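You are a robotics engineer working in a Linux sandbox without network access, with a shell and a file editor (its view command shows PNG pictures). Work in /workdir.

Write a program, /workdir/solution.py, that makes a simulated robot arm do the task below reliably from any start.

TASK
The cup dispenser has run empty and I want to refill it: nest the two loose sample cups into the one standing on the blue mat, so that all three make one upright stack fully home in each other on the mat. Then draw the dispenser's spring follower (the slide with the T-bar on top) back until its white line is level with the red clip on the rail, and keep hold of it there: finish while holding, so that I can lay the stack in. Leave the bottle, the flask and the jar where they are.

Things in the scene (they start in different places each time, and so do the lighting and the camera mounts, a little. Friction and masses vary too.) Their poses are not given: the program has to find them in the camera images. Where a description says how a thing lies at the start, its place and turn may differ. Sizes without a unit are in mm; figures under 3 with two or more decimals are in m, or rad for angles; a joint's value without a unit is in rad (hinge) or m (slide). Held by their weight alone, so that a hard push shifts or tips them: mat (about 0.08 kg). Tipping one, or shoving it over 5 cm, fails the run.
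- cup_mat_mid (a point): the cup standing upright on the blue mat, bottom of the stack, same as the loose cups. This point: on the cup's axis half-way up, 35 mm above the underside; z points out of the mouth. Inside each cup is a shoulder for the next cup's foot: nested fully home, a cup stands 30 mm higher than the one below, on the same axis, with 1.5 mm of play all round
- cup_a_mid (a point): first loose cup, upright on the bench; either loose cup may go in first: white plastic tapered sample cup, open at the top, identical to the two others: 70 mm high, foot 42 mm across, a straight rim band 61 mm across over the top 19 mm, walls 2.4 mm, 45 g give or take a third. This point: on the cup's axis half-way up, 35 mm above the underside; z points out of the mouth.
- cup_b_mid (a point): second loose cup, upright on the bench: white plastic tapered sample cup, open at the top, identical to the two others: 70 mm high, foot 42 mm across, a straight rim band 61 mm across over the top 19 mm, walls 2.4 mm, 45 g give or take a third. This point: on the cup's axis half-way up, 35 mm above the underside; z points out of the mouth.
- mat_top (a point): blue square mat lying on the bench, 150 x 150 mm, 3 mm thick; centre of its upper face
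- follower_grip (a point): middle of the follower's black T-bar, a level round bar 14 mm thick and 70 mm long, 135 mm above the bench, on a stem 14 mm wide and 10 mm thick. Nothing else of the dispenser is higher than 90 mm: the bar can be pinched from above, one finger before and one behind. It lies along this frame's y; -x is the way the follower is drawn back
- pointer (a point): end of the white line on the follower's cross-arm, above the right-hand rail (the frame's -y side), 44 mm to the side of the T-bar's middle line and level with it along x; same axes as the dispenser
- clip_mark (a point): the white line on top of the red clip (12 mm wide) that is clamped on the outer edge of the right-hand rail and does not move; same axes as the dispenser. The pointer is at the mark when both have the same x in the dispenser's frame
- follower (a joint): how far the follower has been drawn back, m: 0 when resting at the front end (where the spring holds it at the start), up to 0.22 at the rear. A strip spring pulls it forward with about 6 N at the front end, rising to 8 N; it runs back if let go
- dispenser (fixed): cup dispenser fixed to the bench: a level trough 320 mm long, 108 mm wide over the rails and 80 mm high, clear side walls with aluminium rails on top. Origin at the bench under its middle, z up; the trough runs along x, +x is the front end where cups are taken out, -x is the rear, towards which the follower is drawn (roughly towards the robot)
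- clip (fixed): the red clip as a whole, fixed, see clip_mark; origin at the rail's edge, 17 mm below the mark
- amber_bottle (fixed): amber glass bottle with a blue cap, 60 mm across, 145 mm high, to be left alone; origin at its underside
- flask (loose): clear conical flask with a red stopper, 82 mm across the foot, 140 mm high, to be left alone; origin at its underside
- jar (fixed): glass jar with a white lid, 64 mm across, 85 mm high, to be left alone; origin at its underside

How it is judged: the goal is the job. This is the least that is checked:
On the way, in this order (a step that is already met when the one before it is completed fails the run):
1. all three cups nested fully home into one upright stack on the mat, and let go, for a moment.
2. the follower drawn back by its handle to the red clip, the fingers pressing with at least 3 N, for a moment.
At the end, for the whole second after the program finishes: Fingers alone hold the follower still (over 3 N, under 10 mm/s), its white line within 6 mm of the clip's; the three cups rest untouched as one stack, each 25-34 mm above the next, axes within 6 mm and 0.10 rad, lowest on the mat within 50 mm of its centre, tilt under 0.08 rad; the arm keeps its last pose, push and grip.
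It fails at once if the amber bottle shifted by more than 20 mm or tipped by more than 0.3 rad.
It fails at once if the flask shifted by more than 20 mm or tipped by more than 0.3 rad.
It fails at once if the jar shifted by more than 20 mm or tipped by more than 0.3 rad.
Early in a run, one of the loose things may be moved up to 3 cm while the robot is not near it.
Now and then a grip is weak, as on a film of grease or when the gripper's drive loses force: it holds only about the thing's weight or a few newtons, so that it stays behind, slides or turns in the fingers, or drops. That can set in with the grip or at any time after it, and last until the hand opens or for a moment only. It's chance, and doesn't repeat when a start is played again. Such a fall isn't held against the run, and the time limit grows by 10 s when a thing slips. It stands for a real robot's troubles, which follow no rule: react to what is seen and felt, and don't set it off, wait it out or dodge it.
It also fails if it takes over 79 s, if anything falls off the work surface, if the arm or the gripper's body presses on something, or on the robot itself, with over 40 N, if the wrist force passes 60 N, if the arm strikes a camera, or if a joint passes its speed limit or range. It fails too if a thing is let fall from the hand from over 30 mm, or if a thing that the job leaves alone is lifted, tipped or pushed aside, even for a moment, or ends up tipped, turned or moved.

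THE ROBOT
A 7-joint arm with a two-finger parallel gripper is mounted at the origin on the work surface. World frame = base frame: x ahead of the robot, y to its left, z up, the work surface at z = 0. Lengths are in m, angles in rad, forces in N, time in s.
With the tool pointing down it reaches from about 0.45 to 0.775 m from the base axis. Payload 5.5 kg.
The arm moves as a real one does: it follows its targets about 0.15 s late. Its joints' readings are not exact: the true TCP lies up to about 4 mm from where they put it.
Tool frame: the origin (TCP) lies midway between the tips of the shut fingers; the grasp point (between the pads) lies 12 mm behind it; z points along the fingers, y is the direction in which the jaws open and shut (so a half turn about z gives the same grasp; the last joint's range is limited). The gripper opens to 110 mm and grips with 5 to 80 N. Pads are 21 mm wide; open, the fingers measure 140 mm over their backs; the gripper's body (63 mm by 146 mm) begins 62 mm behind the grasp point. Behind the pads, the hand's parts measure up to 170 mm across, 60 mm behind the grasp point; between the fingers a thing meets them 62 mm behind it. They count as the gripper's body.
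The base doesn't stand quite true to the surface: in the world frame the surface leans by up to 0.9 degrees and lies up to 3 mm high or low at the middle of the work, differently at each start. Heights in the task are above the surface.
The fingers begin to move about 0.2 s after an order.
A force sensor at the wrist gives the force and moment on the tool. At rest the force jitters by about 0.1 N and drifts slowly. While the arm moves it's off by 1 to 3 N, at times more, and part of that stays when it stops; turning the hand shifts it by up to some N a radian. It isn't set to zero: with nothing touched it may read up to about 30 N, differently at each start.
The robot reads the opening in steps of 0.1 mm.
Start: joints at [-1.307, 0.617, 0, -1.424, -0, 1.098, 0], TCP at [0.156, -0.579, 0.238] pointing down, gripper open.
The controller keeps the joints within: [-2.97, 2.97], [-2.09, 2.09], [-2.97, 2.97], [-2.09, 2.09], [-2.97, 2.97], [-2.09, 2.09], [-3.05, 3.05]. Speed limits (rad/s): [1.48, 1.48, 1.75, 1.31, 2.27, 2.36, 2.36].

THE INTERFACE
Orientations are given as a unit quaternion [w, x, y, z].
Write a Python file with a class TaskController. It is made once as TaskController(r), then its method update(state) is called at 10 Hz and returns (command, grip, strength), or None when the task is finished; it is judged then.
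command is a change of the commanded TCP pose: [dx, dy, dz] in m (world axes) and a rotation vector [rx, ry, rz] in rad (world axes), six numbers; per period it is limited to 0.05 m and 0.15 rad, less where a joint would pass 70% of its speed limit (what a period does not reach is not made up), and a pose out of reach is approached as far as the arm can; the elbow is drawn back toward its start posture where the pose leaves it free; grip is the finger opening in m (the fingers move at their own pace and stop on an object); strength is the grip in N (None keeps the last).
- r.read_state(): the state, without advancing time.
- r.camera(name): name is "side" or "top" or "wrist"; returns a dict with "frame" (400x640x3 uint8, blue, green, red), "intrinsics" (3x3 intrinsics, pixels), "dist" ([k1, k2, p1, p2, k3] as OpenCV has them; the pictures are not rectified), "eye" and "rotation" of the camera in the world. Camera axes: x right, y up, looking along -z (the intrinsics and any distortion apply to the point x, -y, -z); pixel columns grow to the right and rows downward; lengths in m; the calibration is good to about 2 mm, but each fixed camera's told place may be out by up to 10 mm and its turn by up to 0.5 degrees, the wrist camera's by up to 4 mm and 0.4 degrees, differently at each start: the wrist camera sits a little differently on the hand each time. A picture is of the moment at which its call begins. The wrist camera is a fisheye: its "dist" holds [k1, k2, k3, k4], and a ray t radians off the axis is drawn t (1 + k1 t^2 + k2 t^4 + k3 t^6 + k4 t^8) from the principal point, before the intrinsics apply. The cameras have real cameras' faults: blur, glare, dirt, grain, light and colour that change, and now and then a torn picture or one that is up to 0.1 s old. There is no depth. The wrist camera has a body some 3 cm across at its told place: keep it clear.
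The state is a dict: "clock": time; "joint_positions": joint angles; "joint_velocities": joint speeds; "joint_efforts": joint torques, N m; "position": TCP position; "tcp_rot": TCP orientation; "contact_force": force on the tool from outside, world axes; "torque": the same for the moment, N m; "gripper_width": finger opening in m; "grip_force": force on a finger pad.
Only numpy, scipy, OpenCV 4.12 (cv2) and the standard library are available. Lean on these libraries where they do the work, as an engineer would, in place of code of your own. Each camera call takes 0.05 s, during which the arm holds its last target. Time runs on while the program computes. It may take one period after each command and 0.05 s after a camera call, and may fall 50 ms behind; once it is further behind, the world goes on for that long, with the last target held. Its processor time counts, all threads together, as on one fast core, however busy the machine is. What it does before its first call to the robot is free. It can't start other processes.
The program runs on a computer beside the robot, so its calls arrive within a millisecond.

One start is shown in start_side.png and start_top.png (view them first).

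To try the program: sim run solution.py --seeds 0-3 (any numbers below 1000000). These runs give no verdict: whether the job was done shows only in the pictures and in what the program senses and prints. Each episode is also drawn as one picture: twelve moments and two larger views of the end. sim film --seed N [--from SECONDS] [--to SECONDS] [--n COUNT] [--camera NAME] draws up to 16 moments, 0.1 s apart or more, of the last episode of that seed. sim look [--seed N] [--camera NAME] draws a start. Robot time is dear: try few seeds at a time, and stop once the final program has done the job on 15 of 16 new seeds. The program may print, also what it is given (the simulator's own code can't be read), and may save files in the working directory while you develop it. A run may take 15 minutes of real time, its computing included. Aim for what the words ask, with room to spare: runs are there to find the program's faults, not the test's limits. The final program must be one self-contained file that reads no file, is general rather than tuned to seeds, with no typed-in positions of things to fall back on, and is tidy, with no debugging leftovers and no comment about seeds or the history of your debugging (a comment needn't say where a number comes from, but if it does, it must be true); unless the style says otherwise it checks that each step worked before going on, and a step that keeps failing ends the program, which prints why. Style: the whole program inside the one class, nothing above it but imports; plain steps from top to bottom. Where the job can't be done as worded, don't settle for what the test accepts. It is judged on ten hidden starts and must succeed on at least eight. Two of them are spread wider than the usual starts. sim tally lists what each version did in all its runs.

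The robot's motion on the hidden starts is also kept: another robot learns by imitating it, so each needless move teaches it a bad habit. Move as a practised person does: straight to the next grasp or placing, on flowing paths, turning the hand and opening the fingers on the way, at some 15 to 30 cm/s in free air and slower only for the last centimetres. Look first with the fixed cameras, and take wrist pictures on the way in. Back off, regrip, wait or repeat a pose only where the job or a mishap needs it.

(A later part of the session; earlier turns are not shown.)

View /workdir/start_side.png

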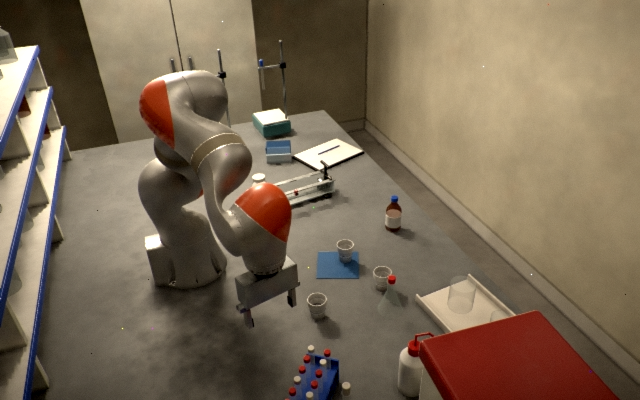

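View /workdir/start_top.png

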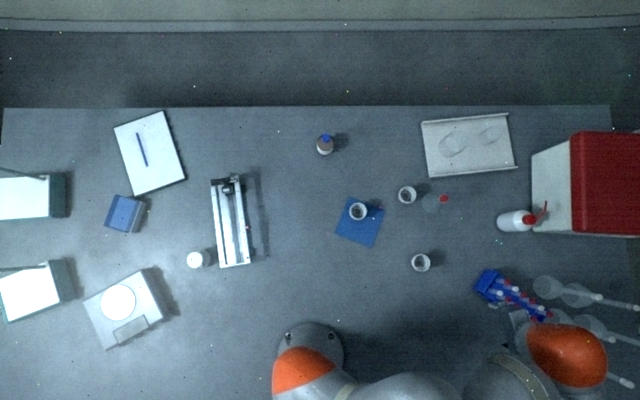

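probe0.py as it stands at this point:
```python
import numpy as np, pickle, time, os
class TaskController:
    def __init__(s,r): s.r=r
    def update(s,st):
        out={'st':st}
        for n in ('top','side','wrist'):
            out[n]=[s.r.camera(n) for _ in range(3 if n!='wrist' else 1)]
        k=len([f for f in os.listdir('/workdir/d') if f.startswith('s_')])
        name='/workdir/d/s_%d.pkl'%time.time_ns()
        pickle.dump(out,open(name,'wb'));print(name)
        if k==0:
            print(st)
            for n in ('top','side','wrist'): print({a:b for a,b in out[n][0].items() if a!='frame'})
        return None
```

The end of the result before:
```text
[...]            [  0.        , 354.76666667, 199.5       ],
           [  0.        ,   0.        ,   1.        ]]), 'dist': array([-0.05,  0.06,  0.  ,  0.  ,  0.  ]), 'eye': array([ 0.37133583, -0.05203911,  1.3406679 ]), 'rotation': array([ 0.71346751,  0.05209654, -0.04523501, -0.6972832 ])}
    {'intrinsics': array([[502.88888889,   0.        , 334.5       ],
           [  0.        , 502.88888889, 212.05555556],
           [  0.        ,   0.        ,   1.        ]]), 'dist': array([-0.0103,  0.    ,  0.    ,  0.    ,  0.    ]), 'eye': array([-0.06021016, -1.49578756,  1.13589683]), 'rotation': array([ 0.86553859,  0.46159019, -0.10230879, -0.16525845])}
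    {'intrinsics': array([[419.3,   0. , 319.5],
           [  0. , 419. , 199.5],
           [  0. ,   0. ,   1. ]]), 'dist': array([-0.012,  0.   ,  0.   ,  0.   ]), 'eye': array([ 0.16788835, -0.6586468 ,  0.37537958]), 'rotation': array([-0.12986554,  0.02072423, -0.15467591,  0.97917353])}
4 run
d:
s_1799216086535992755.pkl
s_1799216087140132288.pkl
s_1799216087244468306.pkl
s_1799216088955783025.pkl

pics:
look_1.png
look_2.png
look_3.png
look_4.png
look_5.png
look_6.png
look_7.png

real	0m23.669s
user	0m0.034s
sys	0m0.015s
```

```bash
cd /workdir; cat > lib.py <<'E'
import numpy as np, pickle, glob, cv2
from scipy.spatial.transform import Rotation as Ro
np.set_printoptions(precision=4,suppress=True,linewidth=160)
def Q(q): return Ro.from_quat(q,scalar_first=True).as_matrix()
E
python3 -c "
from lib import *
ims=[]
for f in sorted(glob.glob('d/s_*')):
    d=pickle.load(open(f,'rb'));st=d['st'];R=Q(st['tcp_rot']);w=d['wrist'][0]
    print(R,R.T@(w['eye']-st['position']));print(R.T@Q(w['rotation']));print(d['top'][0]['eye'],d['side'][0]['eye'],st['contact_force'])
    t=np.mean([c['frame'] for c in d['top']],0).astype('u1');s=d['side'][0]['frame']
    ims.append(np.hstack([cv2.resize(t[120:300,170:470],None,fx=3,fy=3,interpolation=cv2.INTER_CUBIC),cv2.resize(s[150:330,220:450],None,fx=3,fy=3,interpolation=cv2.INTER_CUBIC)]))
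cv2.imwrite('m.png',np.vstack(ims[:3]))
"
```

View /workdir/m.png

```text
[[-0.2607  0.9654  0.0004]
 [ 0.9654  0.2607 -0.0015]
 [-0.0016  0.     -1.    ]] [-0.0798 -0.0097 -0.1377]
[[ 0.     -0.9508 -0.3098]
 [-1.     -0.0001  0.0004]
 [-0.0004  0.3098 -0.9508]]
[ 0.3713 -0.052   1.3407] [-0.0602 -1.4958  1.1359] [ 5.6639 -0.1077  0.363 ]
[[-0.2608  0.9654  0.0004]
 [ 0.9654  0.2608 -0.0015]
 [-0.0016  0.     -1.    ]] [-0.0798 -0.0097 -0.1377]
[[ 0.     -0.9508 -0.3098]
 [-1.     -0.0001  0.0004]
 [-0.0004  0.3098 -0.9508]]
[ 0.3804 -0.0436  1.338 ] [-0.0084 -1.5037  1.174 ] [  1.8573 -11.3835  -5.2228]
[[-0.2608  0.9654  0.0004]
 [ 0.9654  0.2608 -0.0015]
 [-0.0016 -0.     -1.    ]] [-0.0798 -0.0097 -0.1377]
[[ 0.     -0.9508 -0.3098]
 [-1.     -0.0002  0.0004]
 [-0.0004  0.3098 -0.9508]]
[ 0.3752 -0.0437  1.3446] [-0.0287 -1.5105  1.171 ] [ -0.4607  -4.4575 -17.356 ]
[[-0.2607  0.9654  0.0004]
 [ 0.9654  0.2607 -0.0016]
 [-0.0016  0.     -1.    ]] [-0.0798 -0.0097 -0.1377]
[[ 0.     -0.9508 -0.3098]
 [-1.     -0.0001  0.0004]
 [-0.0004  0.3098 -0.9508]]
[ 0.3866 -0.0678  1.3205] [-0.0223 -1.5281  1.1415] [  6.1859  12.0934 -20.2695]
```

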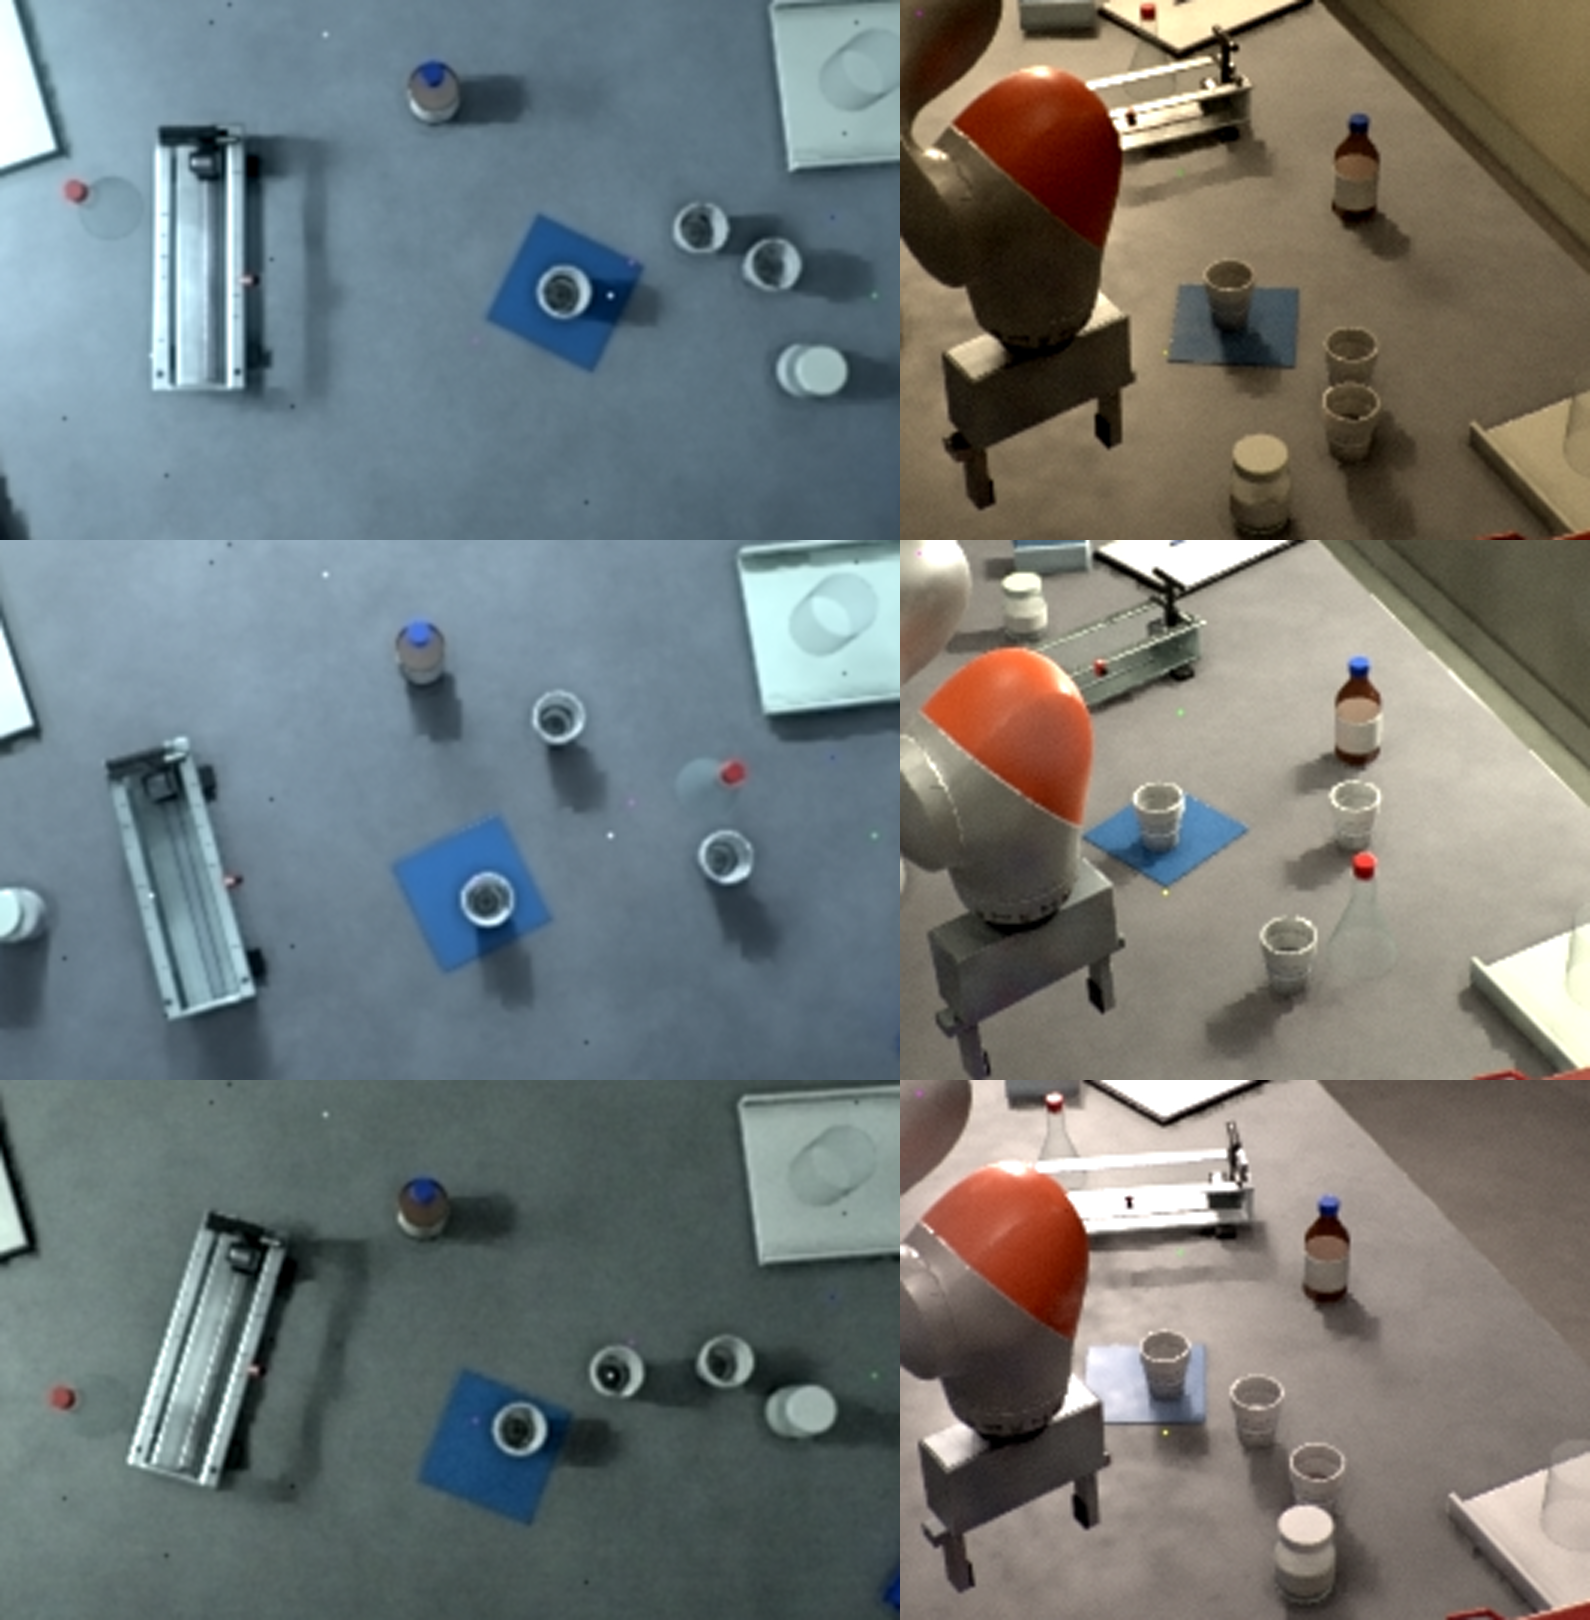

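```bash
cd /workdir; rm d/*; cat > ren.py <<'E'
import sys,re,os
seed=None
for l in sys.stdin:
    m=re.match(r'seed (\d+)',l)
    if m: seed=int(m.group(1))
    m=re.search(r'(/workdir/d/(\w)_\d+\.pkl)',l)
    if m: os.rename(m.group(1),f'/workdir/d/{m.group(2)}{seed:04d}.pkl')
    elif '-q' not in sys.argv: print(l,end='')
E
sed -i 's/if k==0/if 0/' probe0.py; time sim run probe0.py --seeds 0-35 | python3 ren.py -q; ls d
cat >> lib.py <<'E'
def proj(c,P):
    p=(np.asarray(P,float)-c['eye'])@Q(c['rotation'])*[1,-1,-1]
    K=c['intrinsics'];d=c['dist']
    if len(d)==4:
        r=np.hypot(p[...,0],p[...,1]);t=np.arctan2(r,p[...,2]);s=t*(1+d[0]*t*t)/np.maximum(r,1e-9)
        u=p[...,:2]*s[...,None]
    else:
        u=p[...,:2]/p[...,2:];r2=(u**2).sum(-1,keepdims=True);u=u*(1+d[0]*r2+d[1]*r2*r2)
    return u*[K[0,0],K[1,1]]+K[:2,2]
def ortho(c,z,x0,x1,y0,y1,s,img=None):
    X,Y=np.meshgrid(np.arange(x1,x0,-s),np.arange(y1,y0,-s),indexing='ij')
    uv=proj(c,np.dstack([X,Y,0*X+z])).astype('f4')
    return cv2.remap(c['frame'] if img is None else img,uv,None,cv2.INTER_CUBIC)
E
python3 -c "
from lib import *
ims=[]
for f in sorted(glob.glob('d/s0*')):
    d=pickle.load(open(f,'rb'));o=ortho(d['top'][0],.07,.2,.9,-.65,.55,.003);cv2.putText(o,f[3:7],(5,20),0,.6,(0,255,255));ims.append(o)
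cv2.imwrite('m.png',np.vstack([np.hstack(ims[i:i+4]) for i in range(0,36,4)]))
"
```

View /workdir/m.png

```text
s0000.pkl
s0001.pkl
s0002.pkl
s0003.pkl
s0004.pkl
s0005.pkl
s0006.pkl
s0007.pkl
s0008.pkl
s0009.pkl
s0010.pkl
s0011.pkl
s0012.pkl
s0013.pkl
s0014.pkl
s0015.pkl
s0016.pkl
s0017.pkl
s0018.pkl
s0019.pkl
s0020.pkl
s0021.pkl
s0022.pkl
s0023.pkl
s0024.pkl
s0025.pkl
s0026.pkl
s0027.pkl
s0028.pkl
s0029.pkl
s0030.pkl
s0031.pkl
s0032.pkl
s0033.pkl
s0034.pkl
s0035.pkl

real	1m43.079s
user	0m0.076s
sys	0m0.017s
```

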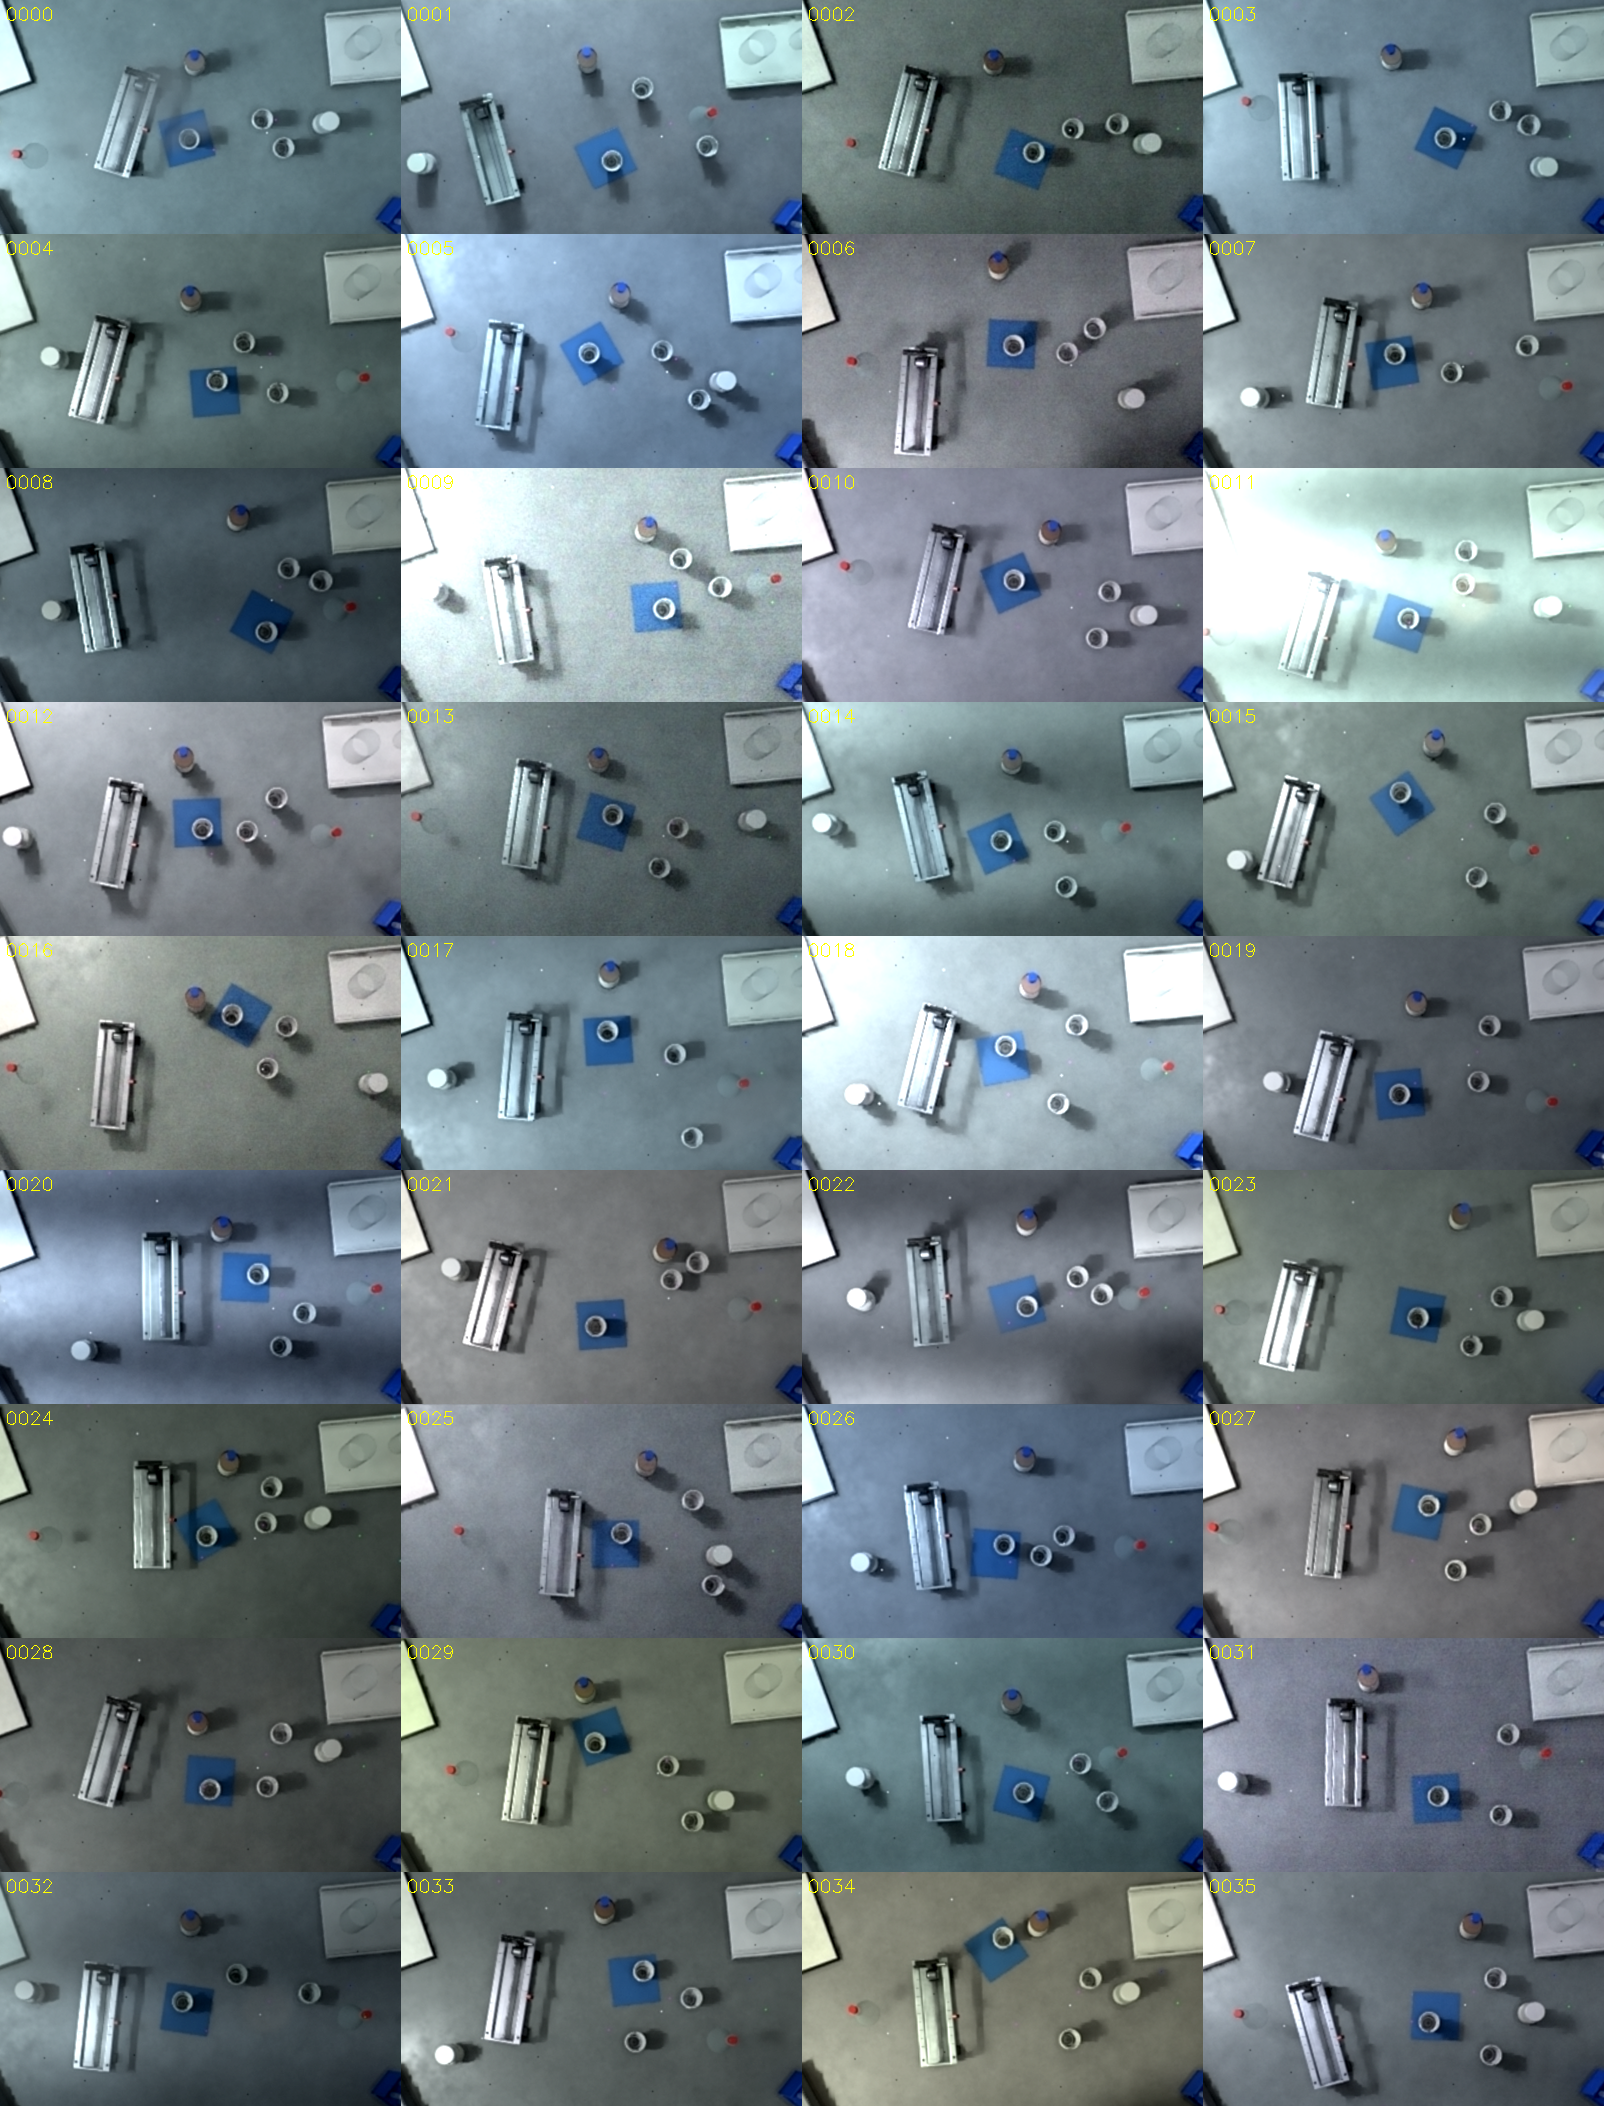

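```bash
cd /workdir; python3 -c "
from lib import *
ims=[]
for k in (0,9,11,18,8,21):
    d=pickle.load(open(f'd/s{k:04d}.pkl','rb'));o=ortho(d['top'][0],.08,.3,.85,-.55,.5,.0014);s=ortho(d['side'][0],.08,.3,.85,-.55,.5,.0014);ims.append(np.hstack([o,s]))
cv2.imwrite('m.png',np.vstack(ims[:5]))
"
```

View /workdir/m.png

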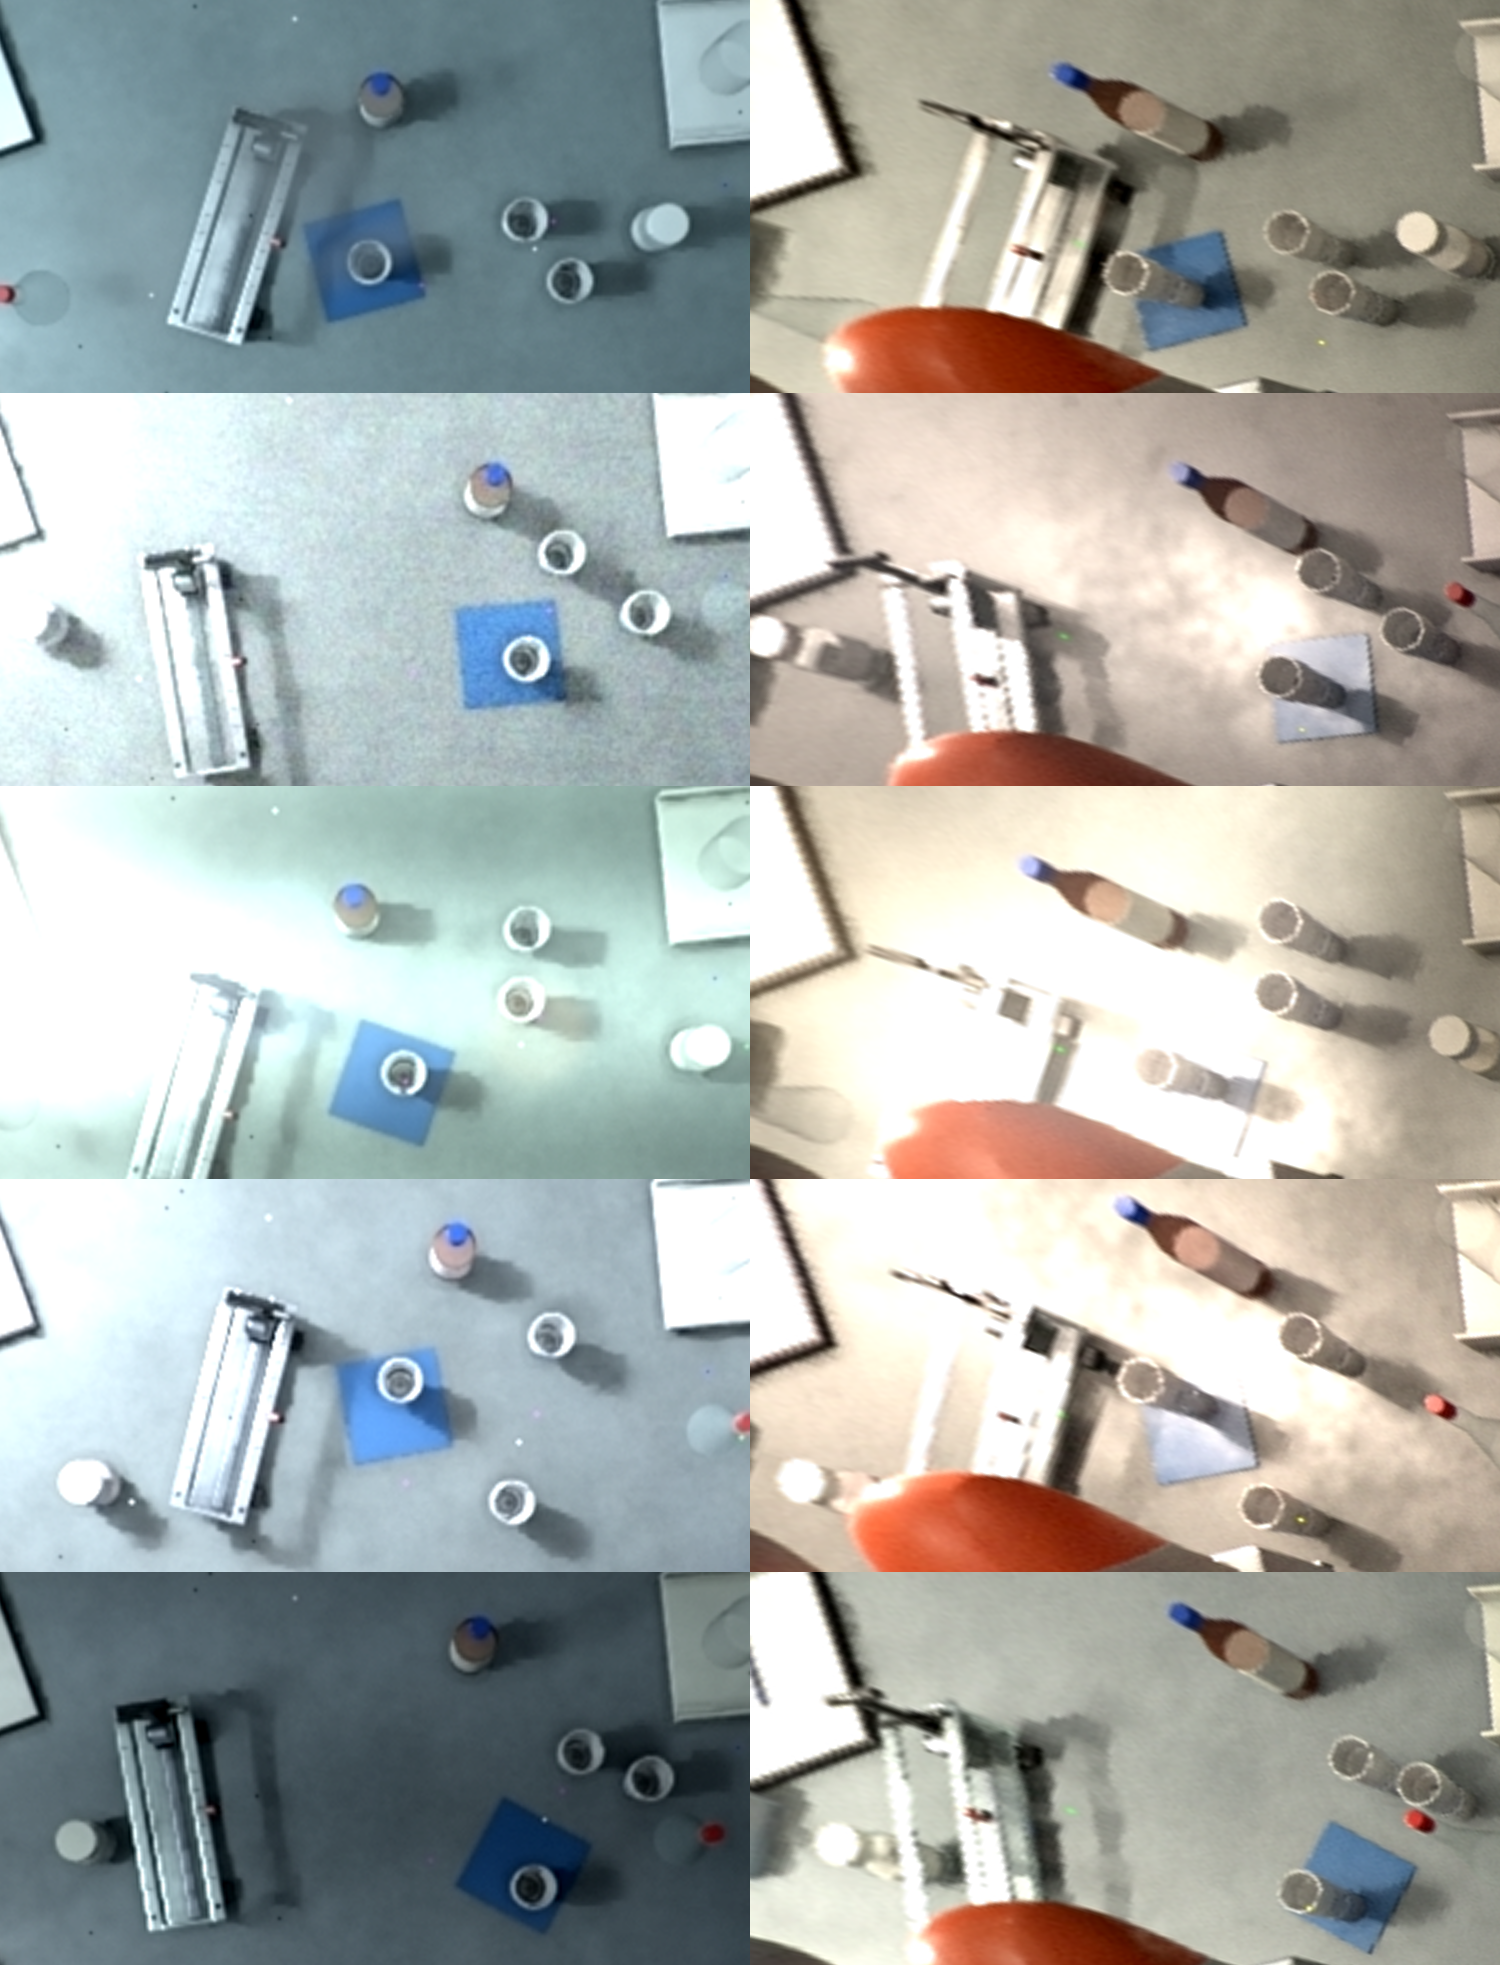

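```bash
cd /workdir; cat > ov.py <<'E'
from lib import *
import time
from scipy import ndimage
def plan(c,z,centre,half,step,yaw=0,img=None):
    a=np.arange(-half[0],half[0]+step/2,step);b=np.arange(-half[1],half[1]+step/2,step)
    A,B=np.meshgrid(a,b,indexing='ij');cs,sn=np.cos(yaw),np.sin(yaw)
    P=np.dstack([centre[0]+cs*A-sn*B,centre[1]+sn*A+cs*B,0*A+z])
    return cv2.remap(c['frame'] if img is None else img,proj(c,P).astype('f4'),None,cv2.INTER_LINEAR).astype('f4'),P[...,:2]
def peaks(s,XY,n,gap):
    s=s.copy();out=[]
    for _ in range(n):
        i=np.unravel_index(s.argmax(),s.shape);out.append((XY[i],float(s[i])));s[np.linalg.norm(XY-XY[i],axis=2)<gap]=-1e9
    return out
def ncc(g,t):
    h,w=t.shape[0]//2,t.shape[1]//2
    return cv2.matchTemplate(cv2.copyMakeBorder(g,h,h,w,w,cv2.BORDER_REPLICATE),t.astype('f4'),cv2.TM_CCOEFF_NORMED)
def cups(c):
    s=.0025
    im,XY=plan(c,.07,(.55,0),(.35,.65),s);g=im[...,2]*.5+im[...,1]*.5
    a=np.arange(-15,16)*s;r=np.hypot(*np.meshgrid(a,a))
    t=np.interp(r,[0,.017,.023,.027,.030,.034],[-.6,-.6,.2,1,.6,0])
    sc=ncc(g,t)
    # ridge all round
    g2=cv2.GaussianBlur(g,(0,0),.7)
    rr=np.hypot(XY[...,0],XY[...,1]);sc[(rr<.35)|(rr>.86)]=-1
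    return peaks(sc,XY,5,.05)
def disp(c):
    s=.004
    im,XY=plan(c,.08,(.55,0),(.4,.65),s);g=im.mean(2)
    hp=cv2.GaussianBlur(g,(0,0),.7)-cv2.GaussianBlur(g,(0,0),4)
    hp=hp/np.sqrt(cv2.GaussianBlur(hp*hp,(0,0),6)+9)
    best=(-1,)
    a=np.arange(-48,49)*s;A,B=np.meshgrid(a,a,indexing='ij')
    S=np.full(g.shape,-1.,'f4');Y=S*0
    for yaw in np.radians(np.arange(-42,43,3)):
        x=A*np.cos(yaw)+B*np.sin(yaw);y=-A*np.sin(yaw)+B*np.cos(yaw)
        t=np.interp(abs(y),[.028,.034,.040,.051,.056,.062,.072],[0,-.4,1,1,-.7,-.7,0])*((x>-.16)&(x<.145))
        t-=1.*((x<-.163)&(x>-.175)&(abs(y)<.054))
        t-=1.5*((x>.145)&(x<.165)&(abs(y)<.035))
        sc=ncc(hp,t);Y[sc>S]=yaw;S=np.maximum(S,sc)
    p=peaks(S,XY,2,.1);i=np.unravel_index(S.argmax(),S.shape)
    return p[0][0],Y[i],p[0][1],p[1][1]
if __name__=='__main__':
  ims=[]
  for f in sorted(glob.glob('d/s0*')):
    d=pickle.load(open(f,'rb'));c=d['top'][0];t=time.process_time();p=cups(c);t1=time.process_time();D=disp(c);t2=time.process_time()
    print(f,[round(b,2) for a,b in p],D,round(t1-t,3),round(t2-t1,3))
    o=ortho(c,.07,.2,.9,-.65,.55,.003);px=lambda q:(int((.55-q[1])/.003),int((.9-q[0])/.003))
    for a,b in p[:3]: cv2.circle(o,px(a),13,(0,255,0))
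    u=np.array([np.cos(D[1]),np.sin(D[1])]);cv2.line(o,px(D[0]-.16*u),px(D[0]+.16*u),(0,0,255));ims.append(o)
  cv2.imwrite('m.png',np.vstack([np.hstack(ims[i:i+4]) for i in range(0,36,4)]))
E
python3 ov.py
```

View /workdir/m.png

```text
d/s0000.pkl [0.77, 0.77, 0.64, 0.52, 0.45] (array([0.534, 0.17 ]), np.float32(-0.31415927), 0.5260217785835266, 0.38192734122276306) 0.086 0.105
d/s0001.pkl [0.81, 0.74, 0.74, 0.5, 0.43] (array([0.446, 0.282]), np.float32(0.2617994), 0.5643725991249084, 0.39054667949676514) 0.058 0.093
d/s0002.pkl [0.79, 0.76, 0.68, 0.45, 0.42] (array([0.534, 0.23 ]), np.float32(-0.2617994), 0.5141751170158386, 0.36589011549949646) 0.06 0.111
d/s0003.pkl [0.75, 0.71, 0.65, 0.52, 0.47] (array([0.514, 0.266]), np.float32(0.05235988), 0.5034934878349304, 0.3799933195114136) 0.053 0.11
d/s0004.pkl [0.77, 0.77, 0.69, 0.49, 0.41] (array([0.486, 0.254]), np.float32(-0.2617994), 0.49166339635849, 0.36685287952423096) 0.055 0.11
d/s0005.pkl [0.78, 0.73, 0.71, 0.54, 0.43] (array([0.47 , 0.254]), np.float32(-0.10471976), 0.435039222240448, 0.3576750159263611) 0.057 0.123
d/s0006.pkl [0.81, 0.72, 0.7, 0.47, 0.45] (array([0.386, 0.21 ]), np.float32(-0.05235988), 0.4569416344165802, 0.37801089882850647) 0.07 0.134
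d/s0007.pkl [0.82, 0.74, 0.72, 0.45, 0.44] (array([0.538, 0.166]), np.float32(-0.15707964), 0.5112524628639221, 0.38930442929267883) 0.06 0.111
d/s0008.pkl [0.76, 0.73, 0.7, 0.44, 0.43] (array([0.506, 0.266]), np.float32(0.15707964), 0.5342749953269958, 0.36067911982536316) 0.044 0.102
d/s0009.pkl [0.78, 0.73, 0.68, 0.52, 0.49] (array([0.47, 0.23]), np.float32(0.15707964), 0.4106060862541199, 0.36386606097221375) 0.056 0.106
d/s0010.pkl [0.8, 0.78, 0.68, 0.47, 0.44] (array([0.566, 0.146]), np.float32(-0.20943952), 0.5123041272163391, 0.38510510325431824) 0.056 0.1
d/s0011.pkl [0.75, 0.73, 0.72, 0.56, 0.45] (array([0.422, 0.234]), np.float32(-0.2617994), 0.3953397572040558, 0.29132401943206787) 0.058 0.107
d/s0012.pkl [0.83, 0.77, 0.69, 0.44, 0.43] (array([0.498, 0.202]), np.float32(-0.20943952), 0.490701824426651, 0.367809534072876) 0.054 0.099
d/s0013.pkl [0.78, 0.76, 0.72, 0.49, 0.49] (array([0.562, 0.174]), np.float32(-0.15707964), 0.5296489000320435, 0.35121941566467285) 0.052 0.099
d/s0014.pkl [0.82, 0.82, 0.78, 0.46, 0.44] (array([0.522, 0.194]), np.float32(0.20943952), 0.517793595790863, 0.38911494612693787) 0.054 0.096
d/s0015.pkl [0.73, 0.73, 0.69, 0.57, 0.45] (array([0.502, 0.294]), np.float32(-0.2617994), 0.5288916230201721, 0.3826121985912323) 0.053 0.1
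d/s0016.pkl [0.81, 0.71, 0.65, 0.51, 0.49] (array([0.474, 0.214]), np.float32(-0.10471976), 0.5207012891769409, 0.36268410086631775) 0.065 0.105
d/s0017.pkl [0.79, 0.79, 0.66, 0.47, 0.45] (array([0.502, 0.194]), np.float32(-0.05235988), 0.46814972162246704, 0.39005765318870544) 0.059 0.118
d/s0018.pkl [0.78, 0.72, 0.68, 0.52, 0.45] (array([0.522, 0.178]), np.float32(-0.2617994), 0.42853158712387085, 0.38367167115211487) 0.055 0.096
d/s0019.pkl [0.78, 0.73, 0.73, 0.49, 0.43] (array([0.442, 0.19 ]), np.float32(-0.2617994), 0.5415759682655334, 0.37512871623039246) 0.05 0.095
d/s0020.pkl [0.82, 0.8, 0.71, 0.41, 0.4] (array([0.546, 0.07 ]), np.float32(0.0), 0.519810676574707, 0.368126779794693) 0.054 0.102
d/s0021.pkl [0.77, 0.72, 0.57, 0.48, 0.45] (array([0.518, 0.274]), np.float32(-0.2617994), 0.49002721905708313, 0.36574992537498474) 0.048 0.092
d/s0022.pkl [0.76, 0.7, 0.69, 0.43, 0.41] (array([0.534, 0.174]), np.float32(0.10471976), 0.5003364086151123, 0.3782292604446411) 0.057 0.192
d/s0023.pkl [0.78, 0.75, 0.68, 0.43, 0.43] (array([0.454, 0.294]), np.float32(-0.2617994), 0.4928906559944153, 0.37893038988113403) 0.085 0.144
d/s0024.pkl [0.72, 0.7, 0.61, 0.47, 0.43] (array([0.562, 0.098]), np.float32(0.0), 0.5676281452178955, 0.3631022870540619) 0.05 0.094
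d/s0025.pkl [0.75, 0.67, 0.65, 0.5, 0.45] (array([0.478, 0.074]), np.float32(-0.05235988), 0.5367879867553711, 0.3764958679676056) 0.043 0.1
d/s0026.pkl [0.82, 0.78, 0.76, 0.43, 0.43] (array([0.498, 0.174]), np.float32(0.10471976), 0.48552143573760986, 0.3801262378692627) 0.05 0.103
d/s0027.pkl [0.84, 0.76, 0.71, 0.46, 0.43] (array([0.534, 0.178]), np.float32(-0.10471976), 0.4992021322250366, 0.3883167505264282) 0.052 0.122
d/s0028.pkl [0.78, 0.74, 0.71, 0.46, 0.44] (array([0.558, 0.222]), np.float32(-0.2617994), 0.5276432037353516, 0.36870723962783813) 0.061 0.114
d/s0029.pkl [0.85, 0.82, 0.7, 0.5, 0.43] (array([0.49 , 0.178]), np.float32(-0.15707964), 0.5020948052406311, 0.35400816798210144) 0.055 0.09
d/s0030.pkl [0.77, 0.73, 0.71, 0.51, 0.43] (array([0.506, 0.134]), np.float32(0.05235988), 0.5174753069877625, 0.37484151124954224) 0.045 0.077
d/s0031.pkl [0.78, 0.73, 0.72, 0.56, 0.42] (array([0.55, 0.13]), np.float32(0.0), 0.5372635126113892, 0.38417497277259827) 0.04 0.075
d/s0032.pkl [0.81, 0.73, 0.7, 0.43, 0.42] (array([0.458, 0.262]), np.float32(-0.10471976), 0.5250743627548218, 0.3531910479068756) 0.046 0.078
d/s0033.pkl [0.8, 0.75, 0.67, 0.47, 0.46] (array([0.546, 0.222]), np.float32(-0.15707964), 0.513249397277832, 0.37963804602622986) 0.041 0.085
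d/s0034.pkl [0.79, 0.75, 0.61, 0.46, 0.45] (array([0.474, 0.154]), np.float32(0.10471976), 0.560222327709198, 0.377381831407547) 0.047 0.085
d/s0035.pkl [0.79, 0.75, 0.75, 0.44, 0.42] (array([0.414, 0.206]), np.float32(0.2617994), 0.5396378636360168, 0.41618812084198) 0.046 0.085
```

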